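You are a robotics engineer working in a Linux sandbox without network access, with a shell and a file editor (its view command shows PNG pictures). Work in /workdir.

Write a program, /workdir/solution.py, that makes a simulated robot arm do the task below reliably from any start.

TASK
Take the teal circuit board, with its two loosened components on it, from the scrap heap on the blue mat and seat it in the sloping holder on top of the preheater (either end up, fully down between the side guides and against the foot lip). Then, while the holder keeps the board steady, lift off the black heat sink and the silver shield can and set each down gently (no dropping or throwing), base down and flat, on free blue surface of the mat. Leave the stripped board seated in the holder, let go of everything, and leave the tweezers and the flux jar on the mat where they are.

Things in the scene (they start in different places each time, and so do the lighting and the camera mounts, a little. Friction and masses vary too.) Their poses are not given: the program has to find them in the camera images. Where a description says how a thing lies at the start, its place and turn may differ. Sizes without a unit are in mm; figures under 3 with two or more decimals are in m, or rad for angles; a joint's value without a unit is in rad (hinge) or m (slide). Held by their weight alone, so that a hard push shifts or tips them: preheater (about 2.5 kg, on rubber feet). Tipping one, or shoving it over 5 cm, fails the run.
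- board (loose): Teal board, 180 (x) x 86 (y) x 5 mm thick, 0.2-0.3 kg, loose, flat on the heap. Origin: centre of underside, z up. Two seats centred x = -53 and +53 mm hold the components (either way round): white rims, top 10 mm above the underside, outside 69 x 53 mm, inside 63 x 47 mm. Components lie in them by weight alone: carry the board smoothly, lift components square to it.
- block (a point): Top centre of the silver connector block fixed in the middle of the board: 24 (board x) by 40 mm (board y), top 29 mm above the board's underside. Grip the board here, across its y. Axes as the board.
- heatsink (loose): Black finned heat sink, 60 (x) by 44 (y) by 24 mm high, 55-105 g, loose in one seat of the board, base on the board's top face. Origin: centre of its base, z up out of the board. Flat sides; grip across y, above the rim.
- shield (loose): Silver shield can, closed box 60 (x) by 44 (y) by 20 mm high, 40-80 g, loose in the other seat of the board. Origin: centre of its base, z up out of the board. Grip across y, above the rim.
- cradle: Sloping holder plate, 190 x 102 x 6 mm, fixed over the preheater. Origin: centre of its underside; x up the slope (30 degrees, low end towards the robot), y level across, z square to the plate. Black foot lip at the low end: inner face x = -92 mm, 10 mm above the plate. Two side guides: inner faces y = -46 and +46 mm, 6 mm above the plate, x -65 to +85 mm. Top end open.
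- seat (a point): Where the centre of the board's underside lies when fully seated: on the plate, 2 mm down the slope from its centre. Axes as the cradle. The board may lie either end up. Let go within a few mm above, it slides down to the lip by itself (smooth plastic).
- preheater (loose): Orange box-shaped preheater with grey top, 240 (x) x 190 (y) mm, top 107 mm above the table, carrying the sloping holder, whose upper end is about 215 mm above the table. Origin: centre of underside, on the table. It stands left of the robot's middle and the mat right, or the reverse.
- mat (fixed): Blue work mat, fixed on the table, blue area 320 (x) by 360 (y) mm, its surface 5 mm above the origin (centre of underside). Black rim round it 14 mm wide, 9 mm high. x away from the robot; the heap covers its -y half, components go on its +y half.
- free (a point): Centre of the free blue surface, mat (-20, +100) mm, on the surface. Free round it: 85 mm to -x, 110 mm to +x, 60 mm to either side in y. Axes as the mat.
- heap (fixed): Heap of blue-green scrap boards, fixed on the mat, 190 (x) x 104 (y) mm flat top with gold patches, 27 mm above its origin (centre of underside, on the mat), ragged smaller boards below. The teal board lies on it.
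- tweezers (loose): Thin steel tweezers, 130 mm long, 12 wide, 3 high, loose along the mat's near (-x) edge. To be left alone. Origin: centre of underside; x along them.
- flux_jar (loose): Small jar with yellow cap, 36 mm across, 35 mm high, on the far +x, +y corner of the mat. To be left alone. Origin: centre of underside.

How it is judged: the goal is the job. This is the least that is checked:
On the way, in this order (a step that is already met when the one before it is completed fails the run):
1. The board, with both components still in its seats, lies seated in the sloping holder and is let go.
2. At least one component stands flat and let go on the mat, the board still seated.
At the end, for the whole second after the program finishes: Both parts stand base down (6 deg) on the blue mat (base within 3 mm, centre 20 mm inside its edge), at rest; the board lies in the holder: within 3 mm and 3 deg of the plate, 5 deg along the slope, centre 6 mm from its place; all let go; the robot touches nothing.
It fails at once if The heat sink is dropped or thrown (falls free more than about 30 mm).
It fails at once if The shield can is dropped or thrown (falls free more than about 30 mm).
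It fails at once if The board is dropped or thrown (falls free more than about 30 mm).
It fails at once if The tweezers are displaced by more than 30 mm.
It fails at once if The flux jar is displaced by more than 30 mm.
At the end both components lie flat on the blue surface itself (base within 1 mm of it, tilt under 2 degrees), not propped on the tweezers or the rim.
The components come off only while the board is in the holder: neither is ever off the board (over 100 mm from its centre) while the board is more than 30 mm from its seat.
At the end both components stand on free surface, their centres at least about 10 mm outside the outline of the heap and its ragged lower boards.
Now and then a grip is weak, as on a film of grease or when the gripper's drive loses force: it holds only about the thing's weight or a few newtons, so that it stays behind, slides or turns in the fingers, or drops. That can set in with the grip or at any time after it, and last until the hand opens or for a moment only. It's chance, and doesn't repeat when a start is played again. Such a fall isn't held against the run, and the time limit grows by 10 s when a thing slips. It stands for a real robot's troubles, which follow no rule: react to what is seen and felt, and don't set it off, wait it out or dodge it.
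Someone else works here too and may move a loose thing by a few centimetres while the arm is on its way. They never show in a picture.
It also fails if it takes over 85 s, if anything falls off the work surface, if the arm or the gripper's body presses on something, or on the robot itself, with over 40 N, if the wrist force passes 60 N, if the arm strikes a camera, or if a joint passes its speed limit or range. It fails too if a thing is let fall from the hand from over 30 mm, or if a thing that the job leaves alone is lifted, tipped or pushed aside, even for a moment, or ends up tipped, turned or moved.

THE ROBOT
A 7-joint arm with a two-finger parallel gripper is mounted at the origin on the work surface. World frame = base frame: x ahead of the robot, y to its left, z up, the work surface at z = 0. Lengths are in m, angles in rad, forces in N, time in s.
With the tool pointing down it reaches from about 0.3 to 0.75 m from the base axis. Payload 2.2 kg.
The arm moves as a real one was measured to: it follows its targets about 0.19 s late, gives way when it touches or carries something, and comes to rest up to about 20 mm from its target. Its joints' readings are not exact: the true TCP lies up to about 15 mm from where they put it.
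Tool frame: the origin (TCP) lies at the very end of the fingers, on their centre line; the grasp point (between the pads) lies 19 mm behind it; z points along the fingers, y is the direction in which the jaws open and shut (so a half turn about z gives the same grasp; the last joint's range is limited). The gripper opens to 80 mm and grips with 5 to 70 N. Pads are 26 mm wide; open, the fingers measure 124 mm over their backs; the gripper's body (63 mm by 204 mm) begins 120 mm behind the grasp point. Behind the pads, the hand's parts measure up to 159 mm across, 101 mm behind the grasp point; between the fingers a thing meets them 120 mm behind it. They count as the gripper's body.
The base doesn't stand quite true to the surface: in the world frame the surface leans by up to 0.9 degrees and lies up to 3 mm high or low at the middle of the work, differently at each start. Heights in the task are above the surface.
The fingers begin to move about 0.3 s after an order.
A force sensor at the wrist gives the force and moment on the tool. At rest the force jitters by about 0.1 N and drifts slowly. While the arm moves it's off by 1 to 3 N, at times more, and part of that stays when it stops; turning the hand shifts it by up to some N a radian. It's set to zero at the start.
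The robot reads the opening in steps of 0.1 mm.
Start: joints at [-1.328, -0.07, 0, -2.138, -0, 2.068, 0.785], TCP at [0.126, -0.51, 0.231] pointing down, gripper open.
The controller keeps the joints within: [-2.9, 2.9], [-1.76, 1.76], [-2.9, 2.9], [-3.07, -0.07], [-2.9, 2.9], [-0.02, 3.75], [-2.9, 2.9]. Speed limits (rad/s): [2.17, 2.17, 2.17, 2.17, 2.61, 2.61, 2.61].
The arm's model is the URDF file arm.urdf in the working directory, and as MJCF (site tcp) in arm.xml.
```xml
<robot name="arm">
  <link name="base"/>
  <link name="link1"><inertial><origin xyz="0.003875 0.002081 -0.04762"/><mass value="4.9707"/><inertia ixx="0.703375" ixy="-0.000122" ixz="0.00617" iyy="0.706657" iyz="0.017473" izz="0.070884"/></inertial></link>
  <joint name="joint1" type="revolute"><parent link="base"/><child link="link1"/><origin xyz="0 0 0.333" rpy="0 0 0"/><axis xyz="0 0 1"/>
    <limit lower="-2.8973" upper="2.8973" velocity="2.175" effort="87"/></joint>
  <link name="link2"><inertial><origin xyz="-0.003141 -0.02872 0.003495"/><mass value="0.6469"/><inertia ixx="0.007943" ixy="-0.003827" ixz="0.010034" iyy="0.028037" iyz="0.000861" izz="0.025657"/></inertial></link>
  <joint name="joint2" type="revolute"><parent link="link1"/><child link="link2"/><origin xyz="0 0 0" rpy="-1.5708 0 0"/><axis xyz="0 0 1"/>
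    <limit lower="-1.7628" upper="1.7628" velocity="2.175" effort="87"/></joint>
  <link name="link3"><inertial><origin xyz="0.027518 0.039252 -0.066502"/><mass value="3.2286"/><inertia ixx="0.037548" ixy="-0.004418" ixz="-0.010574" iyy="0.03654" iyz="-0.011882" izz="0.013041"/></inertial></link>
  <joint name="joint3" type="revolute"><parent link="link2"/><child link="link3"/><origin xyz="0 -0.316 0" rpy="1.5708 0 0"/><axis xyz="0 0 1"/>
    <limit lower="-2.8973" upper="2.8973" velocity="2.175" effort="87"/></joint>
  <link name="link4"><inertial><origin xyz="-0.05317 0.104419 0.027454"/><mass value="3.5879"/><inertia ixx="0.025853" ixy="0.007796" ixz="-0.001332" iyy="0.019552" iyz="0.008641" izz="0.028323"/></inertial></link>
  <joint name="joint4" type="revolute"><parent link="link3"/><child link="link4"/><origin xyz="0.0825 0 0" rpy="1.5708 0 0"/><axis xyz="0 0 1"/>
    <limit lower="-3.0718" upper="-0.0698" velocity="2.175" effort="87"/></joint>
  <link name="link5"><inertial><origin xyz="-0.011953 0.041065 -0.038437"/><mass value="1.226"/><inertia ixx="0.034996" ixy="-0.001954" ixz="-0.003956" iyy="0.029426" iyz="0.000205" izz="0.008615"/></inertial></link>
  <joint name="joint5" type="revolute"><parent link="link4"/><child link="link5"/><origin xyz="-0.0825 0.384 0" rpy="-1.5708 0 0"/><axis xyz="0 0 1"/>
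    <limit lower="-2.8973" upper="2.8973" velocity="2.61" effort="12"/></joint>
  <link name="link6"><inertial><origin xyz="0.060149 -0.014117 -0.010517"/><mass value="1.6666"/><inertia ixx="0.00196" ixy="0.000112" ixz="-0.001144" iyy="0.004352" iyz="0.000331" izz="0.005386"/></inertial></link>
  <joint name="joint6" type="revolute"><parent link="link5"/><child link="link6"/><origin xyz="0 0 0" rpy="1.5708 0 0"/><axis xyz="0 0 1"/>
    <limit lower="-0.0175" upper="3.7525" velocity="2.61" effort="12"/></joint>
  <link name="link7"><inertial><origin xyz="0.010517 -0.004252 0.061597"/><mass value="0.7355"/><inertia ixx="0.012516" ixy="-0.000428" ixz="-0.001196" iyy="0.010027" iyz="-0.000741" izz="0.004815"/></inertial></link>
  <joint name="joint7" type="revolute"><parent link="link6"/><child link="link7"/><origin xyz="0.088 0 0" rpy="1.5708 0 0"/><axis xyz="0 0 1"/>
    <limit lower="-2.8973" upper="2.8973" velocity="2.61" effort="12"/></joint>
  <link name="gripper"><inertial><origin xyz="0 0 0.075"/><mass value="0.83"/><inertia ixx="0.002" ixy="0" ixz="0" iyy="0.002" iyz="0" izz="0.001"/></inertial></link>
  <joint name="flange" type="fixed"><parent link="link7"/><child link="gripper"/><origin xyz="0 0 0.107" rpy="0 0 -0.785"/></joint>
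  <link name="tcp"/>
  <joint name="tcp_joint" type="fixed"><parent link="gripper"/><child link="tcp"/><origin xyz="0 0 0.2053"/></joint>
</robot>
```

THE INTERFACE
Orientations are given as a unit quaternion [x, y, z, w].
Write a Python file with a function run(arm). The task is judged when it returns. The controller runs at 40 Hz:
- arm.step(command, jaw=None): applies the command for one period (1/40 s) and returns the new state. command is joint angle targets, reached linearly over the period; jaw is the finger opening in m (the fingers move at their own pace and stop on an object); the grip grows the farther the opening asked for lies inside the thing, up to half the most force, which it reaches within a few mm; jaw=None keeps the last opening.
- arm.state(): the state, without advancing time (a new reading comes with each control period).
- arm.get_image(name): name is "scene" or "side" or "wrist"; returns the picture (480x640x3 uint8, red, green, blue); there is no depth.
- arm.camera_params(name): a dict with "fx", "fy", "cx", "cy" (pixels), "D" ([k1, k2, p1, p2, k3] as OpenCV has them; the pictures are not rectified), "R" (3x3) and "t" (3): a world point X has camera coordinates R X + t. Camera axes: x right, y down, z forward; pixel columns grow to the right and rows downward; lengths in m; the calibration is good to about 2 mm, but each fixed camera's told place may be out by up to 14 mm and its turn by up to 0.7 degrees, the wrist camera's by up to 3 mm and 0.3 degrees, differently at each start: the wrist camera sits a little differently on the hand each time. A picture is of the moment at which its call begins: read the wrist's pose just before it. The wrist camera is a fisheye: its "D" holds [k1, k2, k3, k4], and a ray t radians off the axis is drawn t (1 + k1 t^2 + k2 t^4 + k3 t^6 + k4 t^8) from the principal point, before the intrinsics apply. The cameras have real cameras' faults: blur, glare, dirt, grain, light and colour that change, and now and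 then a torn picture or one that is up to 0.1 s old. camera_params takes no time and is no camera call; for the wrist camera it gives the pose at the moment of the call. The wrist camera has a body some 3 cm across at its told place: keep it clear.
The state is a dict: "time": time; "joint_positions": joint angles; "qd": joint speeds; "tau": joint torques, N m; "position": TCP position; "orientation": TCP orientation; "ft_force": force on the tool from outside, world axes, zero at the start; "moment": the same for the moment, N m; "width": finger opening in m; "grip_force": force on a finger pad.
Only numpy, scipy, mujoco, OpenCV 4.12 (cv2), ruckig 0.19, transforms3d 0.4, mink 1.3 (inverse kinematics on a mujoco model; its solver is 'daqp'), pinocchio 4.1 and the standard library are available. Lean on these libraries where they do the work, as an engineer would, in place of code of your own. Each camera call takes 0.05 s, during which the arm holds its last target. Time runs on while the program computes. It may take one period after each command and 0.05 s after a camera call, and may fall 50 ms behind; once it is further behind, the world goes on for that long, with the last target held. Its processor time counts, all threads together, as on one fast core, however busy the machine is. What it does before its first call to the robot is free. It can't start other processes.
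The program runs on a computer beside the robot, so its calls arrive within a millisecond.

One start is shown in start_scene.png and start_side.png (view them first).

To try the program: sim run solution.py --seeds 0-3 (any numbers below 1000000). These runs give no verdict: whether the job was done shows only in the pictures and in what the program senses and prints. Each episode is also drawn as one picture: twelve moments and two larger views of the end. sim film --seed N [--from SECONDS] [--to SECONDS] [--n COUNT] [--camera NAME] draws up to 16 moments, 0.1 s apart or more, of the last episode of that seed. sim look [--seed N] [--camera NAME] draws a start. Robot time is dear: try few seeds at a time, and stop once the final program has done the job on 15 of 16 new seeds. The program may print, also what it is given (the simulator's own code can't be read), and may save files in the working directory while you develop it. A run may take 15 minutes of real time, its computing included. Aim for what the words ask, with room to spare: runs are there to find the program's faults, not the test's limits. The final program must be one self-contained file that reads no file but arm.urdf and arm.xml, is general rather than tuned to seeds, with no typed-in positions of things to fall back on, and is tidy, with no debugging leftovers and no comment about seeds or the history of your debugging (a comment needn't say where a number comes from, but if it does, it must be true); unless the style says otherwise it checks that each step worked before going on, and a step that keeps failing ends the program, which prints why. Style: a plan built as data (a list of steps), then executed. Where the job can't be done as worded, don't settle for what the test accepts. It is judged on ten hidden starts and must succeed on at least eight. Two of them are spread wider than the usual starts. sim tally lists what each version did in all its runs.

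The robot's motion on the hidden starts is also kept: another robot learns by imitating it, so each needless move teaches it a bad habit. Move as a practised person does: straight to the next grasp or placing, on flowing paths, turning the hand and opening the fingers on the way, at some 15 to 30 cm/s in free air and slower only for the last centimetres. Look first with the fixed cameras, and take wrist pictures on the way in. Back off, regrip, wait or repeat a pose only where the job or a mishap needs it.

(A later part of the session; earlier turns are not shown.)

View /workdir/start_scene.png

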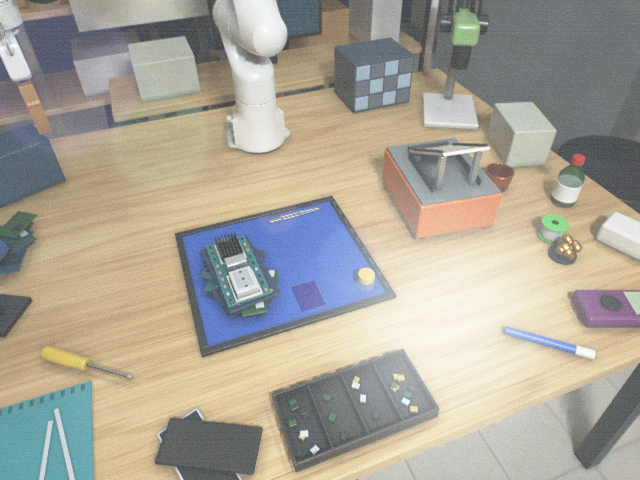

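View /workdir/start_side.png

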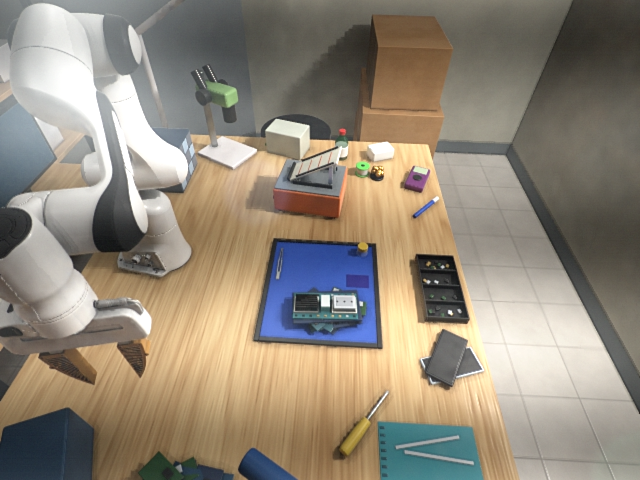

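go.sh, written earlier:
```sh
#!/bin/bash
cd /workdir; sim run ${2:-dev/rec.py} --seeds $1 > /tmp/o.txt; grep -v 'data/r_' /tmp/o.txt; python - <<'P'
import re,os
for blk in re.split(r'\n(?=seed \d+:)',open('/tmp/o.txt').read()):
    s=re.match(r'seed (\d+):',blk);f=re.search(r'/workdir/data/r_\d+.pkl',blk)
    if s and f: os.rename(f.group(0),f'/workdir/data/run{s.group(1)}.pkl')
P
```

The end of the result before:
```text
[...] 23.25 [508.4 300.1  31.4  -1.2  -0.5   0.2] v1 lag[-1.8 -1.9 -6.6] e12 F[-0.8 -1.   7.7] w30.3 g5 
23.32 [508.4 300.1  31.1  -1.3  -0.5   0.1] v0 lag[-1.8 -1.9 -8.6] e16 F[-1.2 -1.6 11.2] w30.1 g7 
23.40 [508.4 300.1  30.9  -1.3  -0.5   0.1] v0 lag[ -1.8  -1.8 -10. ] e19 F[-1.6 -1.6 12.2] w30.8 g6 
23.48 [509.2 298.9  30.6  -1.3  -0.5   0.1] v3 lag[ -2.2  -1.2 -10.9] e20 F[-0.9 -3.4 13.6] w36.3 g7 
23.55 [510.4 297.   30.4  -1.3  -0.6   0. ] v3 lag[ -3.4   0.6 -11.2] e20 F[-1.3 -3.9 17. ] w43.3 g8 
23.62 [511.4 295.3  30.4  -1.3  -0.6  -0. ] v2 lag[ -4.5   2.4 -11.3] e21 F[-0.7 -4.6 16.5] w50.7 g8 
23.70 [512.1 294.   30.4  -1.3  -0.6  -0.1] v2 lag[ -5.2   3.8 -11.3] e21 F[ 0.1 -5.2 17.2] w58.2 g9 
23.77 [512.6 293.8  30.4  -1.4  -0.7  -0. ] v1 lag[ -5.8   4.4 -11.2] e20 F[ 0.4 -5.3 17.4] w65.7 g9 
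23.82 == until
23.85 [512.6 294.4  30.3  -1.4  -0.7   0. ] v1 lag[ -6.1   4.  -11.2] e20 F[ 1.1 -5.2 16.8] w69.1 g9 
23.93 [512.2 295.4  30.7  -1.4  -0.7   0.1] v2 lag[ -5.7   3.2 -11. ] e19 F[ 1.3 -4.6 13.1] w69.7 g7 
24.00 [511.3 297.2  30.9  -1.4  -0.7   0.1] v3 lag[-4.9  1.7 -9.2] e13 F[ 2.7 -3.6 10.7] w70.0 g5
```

```bash
cd /workdir && export OMP_NUM_THREADS=1; cat > dev/dips.py <<'P'
from util import *
import glob
for fn in sorted(glob.glob('/workdir/data/run*.pkl')):
    S=pickle.load(open(fn,'rb'))['steps'];out=[];seg=[]
    for s in S:
        if s['jaw']<.04: seg.append(s)
        elif seg:
            g=np.array([x['grip_force'] for x in seg]);i=np.argmax(g>1)
            t=np.array([x['time'] for x in seg]);low=(g<30)&(t>t[i]+.15)
            if low.any(): print(fn[-9:], 'grip at %.1f for %.1f'%(t[i],t[-1]-t[i]),'low from +%.2f'%(t[low][0]-t[i]),g[i:][:60:2].round(1),np.array([x['width']*1e3 for x in seg])[i:][:60:4])
            out.append(1);seg=[]
    print(fn,len(out))
P
python dev/dips.py
```

```text
/run0.pkl grip at 4.3 for 0.5 low from +0.20 [ 4.2 35.  35.  20.5 12.7 11.9 11.8 11.8  3.6] [39.4 37.7 38.2 37.7 33.8]
/run0.pkl grip at 19.3 for 2.9 low from +0.20 [18.1 35.  35.  25.  21.4 21.  21.  21.  21.  21.  21.  21.  21.  21.  21.  21.  21.  21.  21.  21.  21.  21.  21.  21.  21.  21.  21.  21.  21.  21. ] [41.9 40.7 41.6 41.6 41.6 41.6 41.6 41.6 41.6 41.6 41.6 41.6 41.6 41.6 41.6]
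/workdir/data/run0.pkl 4
/run1.pkl grip at 4.8 for 3.8 low from +1.28 [ 4.4 35.  35.  35.  35.  35.  35.  35.  35.  35.  35.  35.  35.  35.  35.  35.  35.  35.  35.  35.  35.4 35.1 35.  35.  35.  35.  35.  35.  35.  35. ] [39.4 37.7 37.7 37.7 37.7 37.7 37.7 37.7 37.7 37.7 37.  36.2 36.2 36.2 36.2]
/workdir/data/run1.pkl 3
run10.pkl grip at 10.9 for 3.1 low from +0.22 [20.7 35.  35.  30.3 29.1 29.  29.  29.  29.  29.  29.  29.  29.  29.  29.  29.  29.  29.  29.  29.  29.  29.  29.  29.  29.  29.  29.  29.  29.  29. ] [42.  41.8 41.2 41.2 41.2 41.2 41.2 41.2 41.2 41.2 41.2 41.2 41.2 41.2 41.2]
run10.pkl grip at 17.5 for 0.2 low from +0.18 [16.9 35.  35.  11.6] [41.9 40.5]
/workdir/data/run10.pkl 4
run11.pkl grip at 3.8 for 0.2 low from +0.20 [ 4.6 35.  35.  16.9] [39.4 37.7]
/workdir/data/run11.pkl 4
run12.pkl grip at 10.2 for 1.2 low from +0.70 [16.8 35.  35.  35.  35.  35.  35.  35.  35.  35.  35.  35.   9.2  0.   0.   0.   0.   0.   0.   0.   0. ] [41.9 41.6 41.6 41.6 41.6 41.6 42.5 49.5 51.9 48.  33.9]
/workdir/data/run12.pkl 2
run13.pkl grip at 19.5 for 3.6 low from +3.08 [17.1 35.  35.  35.  35.  35.  35.  35.  35.  35.  35.  35.  35.  35.  35.  35.  35.  35.  35.  35.  35.  35.  35.  35.  35.  35.  35.  35.  35.  35. ] [41.9 41.7 41.7 41.7 41.7 41.7 41.7 41.7 41.7 41.7 41.7 41.7 41.7 41.7 41.7]
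/workdir/data/run13.pkl 3
/workdir/data/run2.pkl 3
/run3.pkl grip at 19.0 for 0.2 low from +0.18 [16.2 35.  35.  10.8] [41.9 41.6]
/run3.pkl grip at 20.5 for 0.2 low from +0.18 [15.9 35.  35.  18.9] [41.9 40.3]
/workdir/data/run3.pkl 5
/workdir/data/run4.pkl 3
/workdir/data/run5.pkl 3
/workdir/data/run6.pkl 3
/workdir/data/run7.pkl 3
/workdir/data/run8.pkl 3
/run9.pkl grip at 5.0 for 1.2 low from +0.70 [ 4.7 35.  35.  35.  35.  35.  35.  35.  35.  35.  35.  10.5  0.   0.   0.   0.   0.   0.   0.   0. ] [39.4 37.7 37.7 37.7 37.7 37.7 41.8 49.9 51.1 43.6]
/workdir/data/run9.pkl 4
un900.pkl grip at 4.3 for 0.5 low from +0.20 [ 4.2 35.  35.  20.5 12.7 11.9 11.8 11.8  3.6] [39.4 37.7 38.2 37.7 33.8]
un900.pkl grip at 19.3 for 2.9 low from +0.20 [18.1 35.  35.  25.  21.4 21.  21.  21.  21.  21.  21.  21.  21.  21.  21.  21.  21.  21.  21.  21.  21.  21.  21.  21.  21.  21.  21.  21.  21.  21. ] [41.9 40.7 41.6 41.6 41.6 41.6 41.6 41.6 41.6 41.6 41.6 41.6 41.6 41.6 41.6]
/workdir/data/run900.pkl 4
```

```bash
cd /workdir && export OMP_NUM_THREADS=1; python - <<'P'
import sys,re;sys.path.insert(0,'/workdir/dev')
from ed import edit
edit(
("""        # The mat is fixed, so a sighting that jumps is a false one.
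        jumped = name == 'mat' and track.recent(self.hand) and np.linalg.norm((pose - track.pose)[:3, 3]) > 7 * MM
        if jumped or share""","""        if share"""),
("""        if track.sightings:
            ages""","""        if name == 'mat' and track.recent(self.hand) and np.linalg.norm((pose - track.pose)[:3, 3]) > 7 * MM:
            return      # the mat is fixed, so a sighting that jumps is a false one
        if track.sightings:
            ages"""),
("(name != 'mat' or z > 0.3)","(name != 'mat' or z > 0.32)"),
("""    def belongs(self, name):""","""    def belongs(self, name, slack=1):"""),
("np.abs(self.misfit()) < (4.5,","np.abs(self.misfit()) / slack < (4.5,"),
("""        if not self.belongs('board'):
            raise DeadEnd('the board no longer seems to lie in its seat')""",
"""        if not self.belongs('board', slack=2):      # it was last seen from afar, in passing
            raise DeadEnd('the board no longer lies in its seat')"""),
("""        if not self.lost:       # empty fingers, closed above the thing, must keep going away from it
            hand.stop()
""","""        rising = hand.lead[2] > hand.pose[2, 3]
        if not (self.lost and rising):      # fingers that have closed above a thing keep going away from it
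            hand.stop()
"""),
("""        if back_off:
            hand.withdraw(35, NEAR)
        for height in (20, 70, 50):
            if self.lost:
                hand.withdraw(height, 2 * NEAR)
                hand.settle()
                if self.find(self.lost):
                    self.lost = None
        if self.lost:
            raise DeadEnd(f'the {self.lost} was dropped and is not to be found lying flat')
""","""        if back_off or self.lost:
            hand.withdraw(35, 1.5 * NEAR)
        if self.lost:
            self.search(self.lost)
            self.lost = None
"""),
("""    def count_components(""","""    def search(self, name):
        \"\"\"Looks for a lost thing from where the hand is, then from higher up with the hand upright.\"\"\"
        hand = self.hand
        x, y = self.where(name)[:2, 3]
        lookouts = [matrix([max(x - back, 0.3), y, hand.lead[2] + up, hand.lead[3], 0, 0])
                    for back, up in ((0.06, 0.04), (0.15, 0.06))]
        for lookout in (None, *lookouts):
            if lookout is not None:
                self.travel(lambda: lookout, CARRY, None)
            hand.settle()
            if self.find(name):
                return
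        raise DeadEnd(f'the {name} is not to be found lying flat')

    def count_components("""),
)
P
echo "GRIP,AFTER=2,1.6" > dev/cases.py; dev/go.sh 14 dev/inj.py; echo "GRIP,AFTER=3,0.12" > dev/cases.py; dev/go.sh 15 dev/inj.py
```

```text
seed 14: stopped at 29.47 s: the program stopped with an error, or used up its computing time (29.47 s, 1.9 s of it while the program computed)
  peaks (forces smoothed over 0.04 s; joint_speed as a share of its limit): {'wrist_N': 8.82, 'joint_speed': 0.45}
  printed:
    Traceback (most recent call last):
      File "/workdir/dev/inj.py", line 15, in run
        def run(arm): rec.run(Arm(arm))
                      ~~~~~~~^^^^^^^^^^
      File "/workdir/dev/rec.py", line 34, in run
        pickle.dump(L,open(fn,'wb'));print(fn)
        ~~~~~~~~~~~^^^^^^^^^^^^^^^^^
    OSError: [Errno 27] File too large
    contact [ 3.7 -0.  -0.7  0.1 -0.1  0.1]
    seated [-0.5 -1.1 -1.6  0.2 -0.5  0.1]
    13.9 s: the heatsink slipped out of the fingers
    21.6 s: the hand did not get to the heatsink
    24.3 s: the hand did not get to the heatsink
    26.9 s: the hand did not get to the heatsink
    29.5 s: the hand did not get to the heatsink
    Stopped: step pick failed 4 times; last, the hand did not get to the heatsink
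seed 14 drawn, picture: /workdir/pics/film_41_14.png
1 run
seed 15: ran (34.88 s, 2.12 s of it while the program computed)
  peaks (forces smoothed over 0.04 s; joint_speed as a share of its limit): {'wrist_N': 7.56, 'joint_speed': 0.63}
  printed:
    4.8 s: the grip gave way
    contact [ 3.6  1.2 -1.4 -0.2 -0.1 -0.2]
    seated [-1.1  1.7 -1.7 -0.5 -0.4 -0.1]
    13.4 s: the heatsink slipped out of the fingers
    20.4 s: the hand did not get to the heatsink
    contact [36.9 99.1  2.5  0.  -0.2 -0.2]
    likeness 0.77078974
    contact [-42.5  99.9   5.2   0.1  -0.2   0.1]
    likeness 0.6065878
    final [ 0.1  6.6 -1.9  0.  -0.8  0.5]
    Done: the board is seated and both components stand on the mat.
seed 15 drawn, picture: /workdir/pics/film_42_15.png
1 run
```

View /workdir/pics/film_41_14.png

View /workdir/pics/film_42_15.png

```bash
cd /workdir && export OMP_NUM_THREADS=1; python dev/log.py 15 0 12.5 24 | awk '!/heatsink/ || NR%1==0' | cut -c1-120 | tail -n 90; ls -la data/r_* 
```

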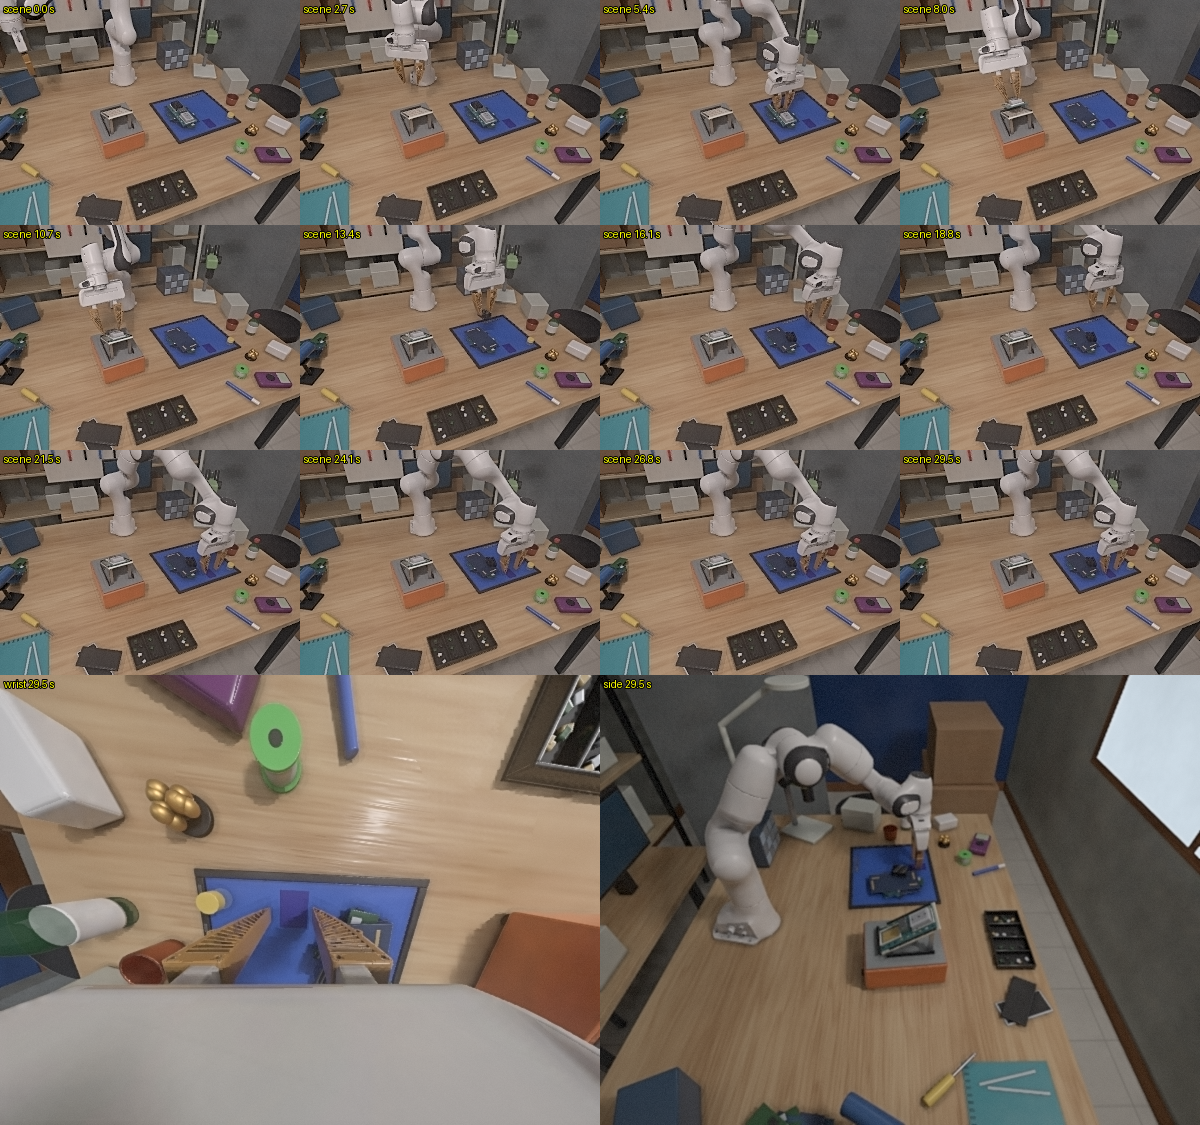

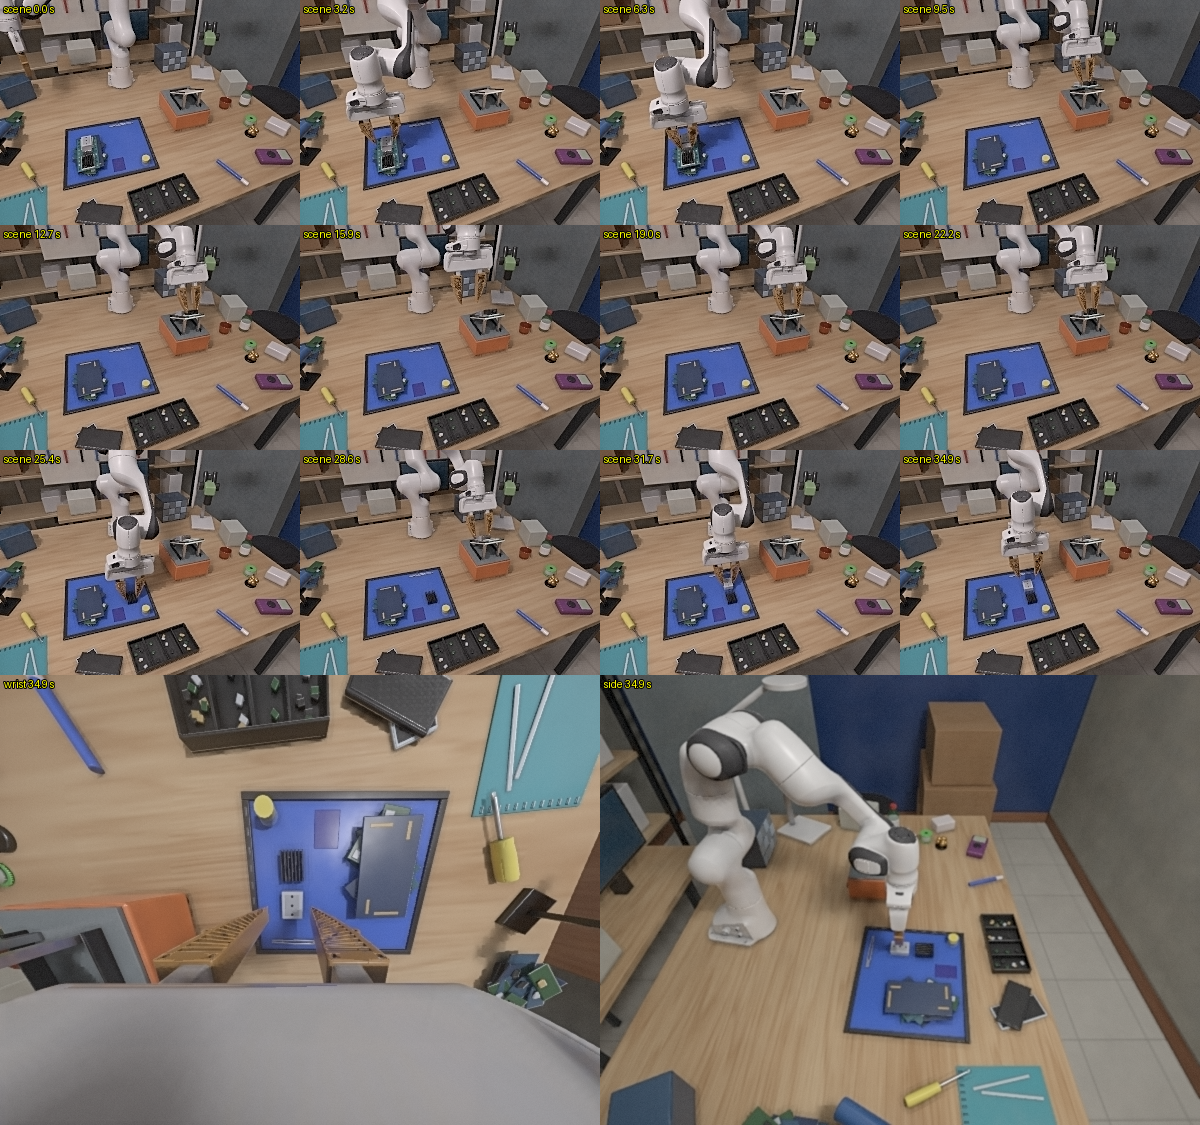

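```text
12.50    #32 board [454.8 225.5 172.6  -2.2 -30.    0.1] sh 0.72 v 0.00
12.78 == travel
12.78    #33 board [454.9 225.6 172.8  -2.2 -30.1   0.1] sh 0.72 v 0.02
13.38 == recover
13.88 == hold
13.88 == until
14.28 == until
14.88 == find
14.93    #34 board [452.3 207.3 188.1  -0.4 -30.   -0.8] sh 0.49 v 0.00
14.93    #34 holder [452.7 218.9 174.5  -2.2   0.5  -0. ] sh 0.97 v 0.00
14.93    #34 mat [ 554.  -213.4    6.1   -4.2   -0.3   -0. ] sh 0.95 v 0.00
14.93    #34 heatsink [474.6 308.9 191.8  47.6 -20.1 -22. ] sh 0.24 v 0.00
15.48 == travel
16.11 == until
16.71 == find
16.76    #35 board [456.3 223.1 173.8  -2.6 -30.2   0.4] sh 0.54 v 0.00
16.76    #35 holder [456.6 222.1 172.6  -2.6   0.5   0. ] sh 0.98 v 0.00
16.76    #35 heatsink [486.4 223.3 198.1  -0.6 -30.   -1.6] sh 0.70 v 0.00
17.52 == travel
17.57    #36 heatsink [486.4 223.8 198.   -0.6 -30.   -1.7] sh 0.60 v 0.00
17.85    #37 heatsink [486.7 224.5 198.2  -2.  -30.   -0.9] sh 0.57 v 0.09
18.02 == until
18.02 == line
18.12    #38 heatsink [487.1 230.2 198.2  -1.2 -30.   -1.3] sh 0.65 v 0.18
18.40    #39 heatsink [487.5 225.6 198.6  -6.1 -30.    1.1] sh 0.58 v 0.14
18.43 == until
18.43 == line
18.68    #40 heatsink [486.6 228.3 198.    1.4 -29.9  -2.6] sh 0.44 v 0.11
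18.95    #41 heatsink [488.2 224.5 199.1  -3.6 -30.   -0.1] sh 0.40 v 0.02
19.23    #42 heatsink [488.6 224.4 199.3  -3.4 -30.   -0.2] sh 0.34 v 0.02
19.50    #43 heatsink [488.5 224.8 199.2  -4.8 -30.    0.4] sh 0.33 v 0.00
19.77    #44 heatsink [488.8 224.7 199.4  -4.2 -30.    0.2] sh 0.35 v 0.00
20.05    #45 heatsink [488.5 225.1 199.2  -5.6 -30.    0.8] sh 0.40 v 0.00
20.32    #46 heatsink [488.8 224.6 199.4  -3.1 -30.   -0.4] sh 0.42 v 0.00
20.45 == recover
20.45 == hold
20.45 == until
20.73 == line
20.80    #47 heatsink [487.2 224.9 198.4  -4.4 -30.    0.3] sh 0.62 v 0.04
21.07 == until
21.07 == line
21.07    #48 heatsink [489.2 225.1 199.6  -5.4 -30.    0.8] sh 0.38 v 0.05
21.23 == until
21.23 == line
21.75 == until
21.85 == hold
21.93    #49 board [454.7 226.  172.6  -2.3 -30.2   0.3] sh 0.81 v 0.00
22.20 == travel
22.20    #50 board [454.7 226.  172.7  -2.3 -30.2   0.3] sh 0.72 v 0.03
22.98    #51 mat [ 554.6 -211.2    6.3   -4.    -0.6    0.2] sh 0.96 v 0.27
23.25    #52 mat [ 553.4 -213.     5.6   -4.    -0.8    0.1] sh 0.95 v 0.27
23.52    #53 mat [ 551.8 -215.5    4.5   -4.1   -0.8    0.2] sh 0.84 v 0.28
23.80    #54 mat [ 550.1 -216.1    4.4   -4.    -0.7    0.3] sh 0.87 v 0.27
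23.82 == line
-rw-r--r-- 1 agent agent 67108864 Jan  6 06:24 data/r_447699815343.pkl
```

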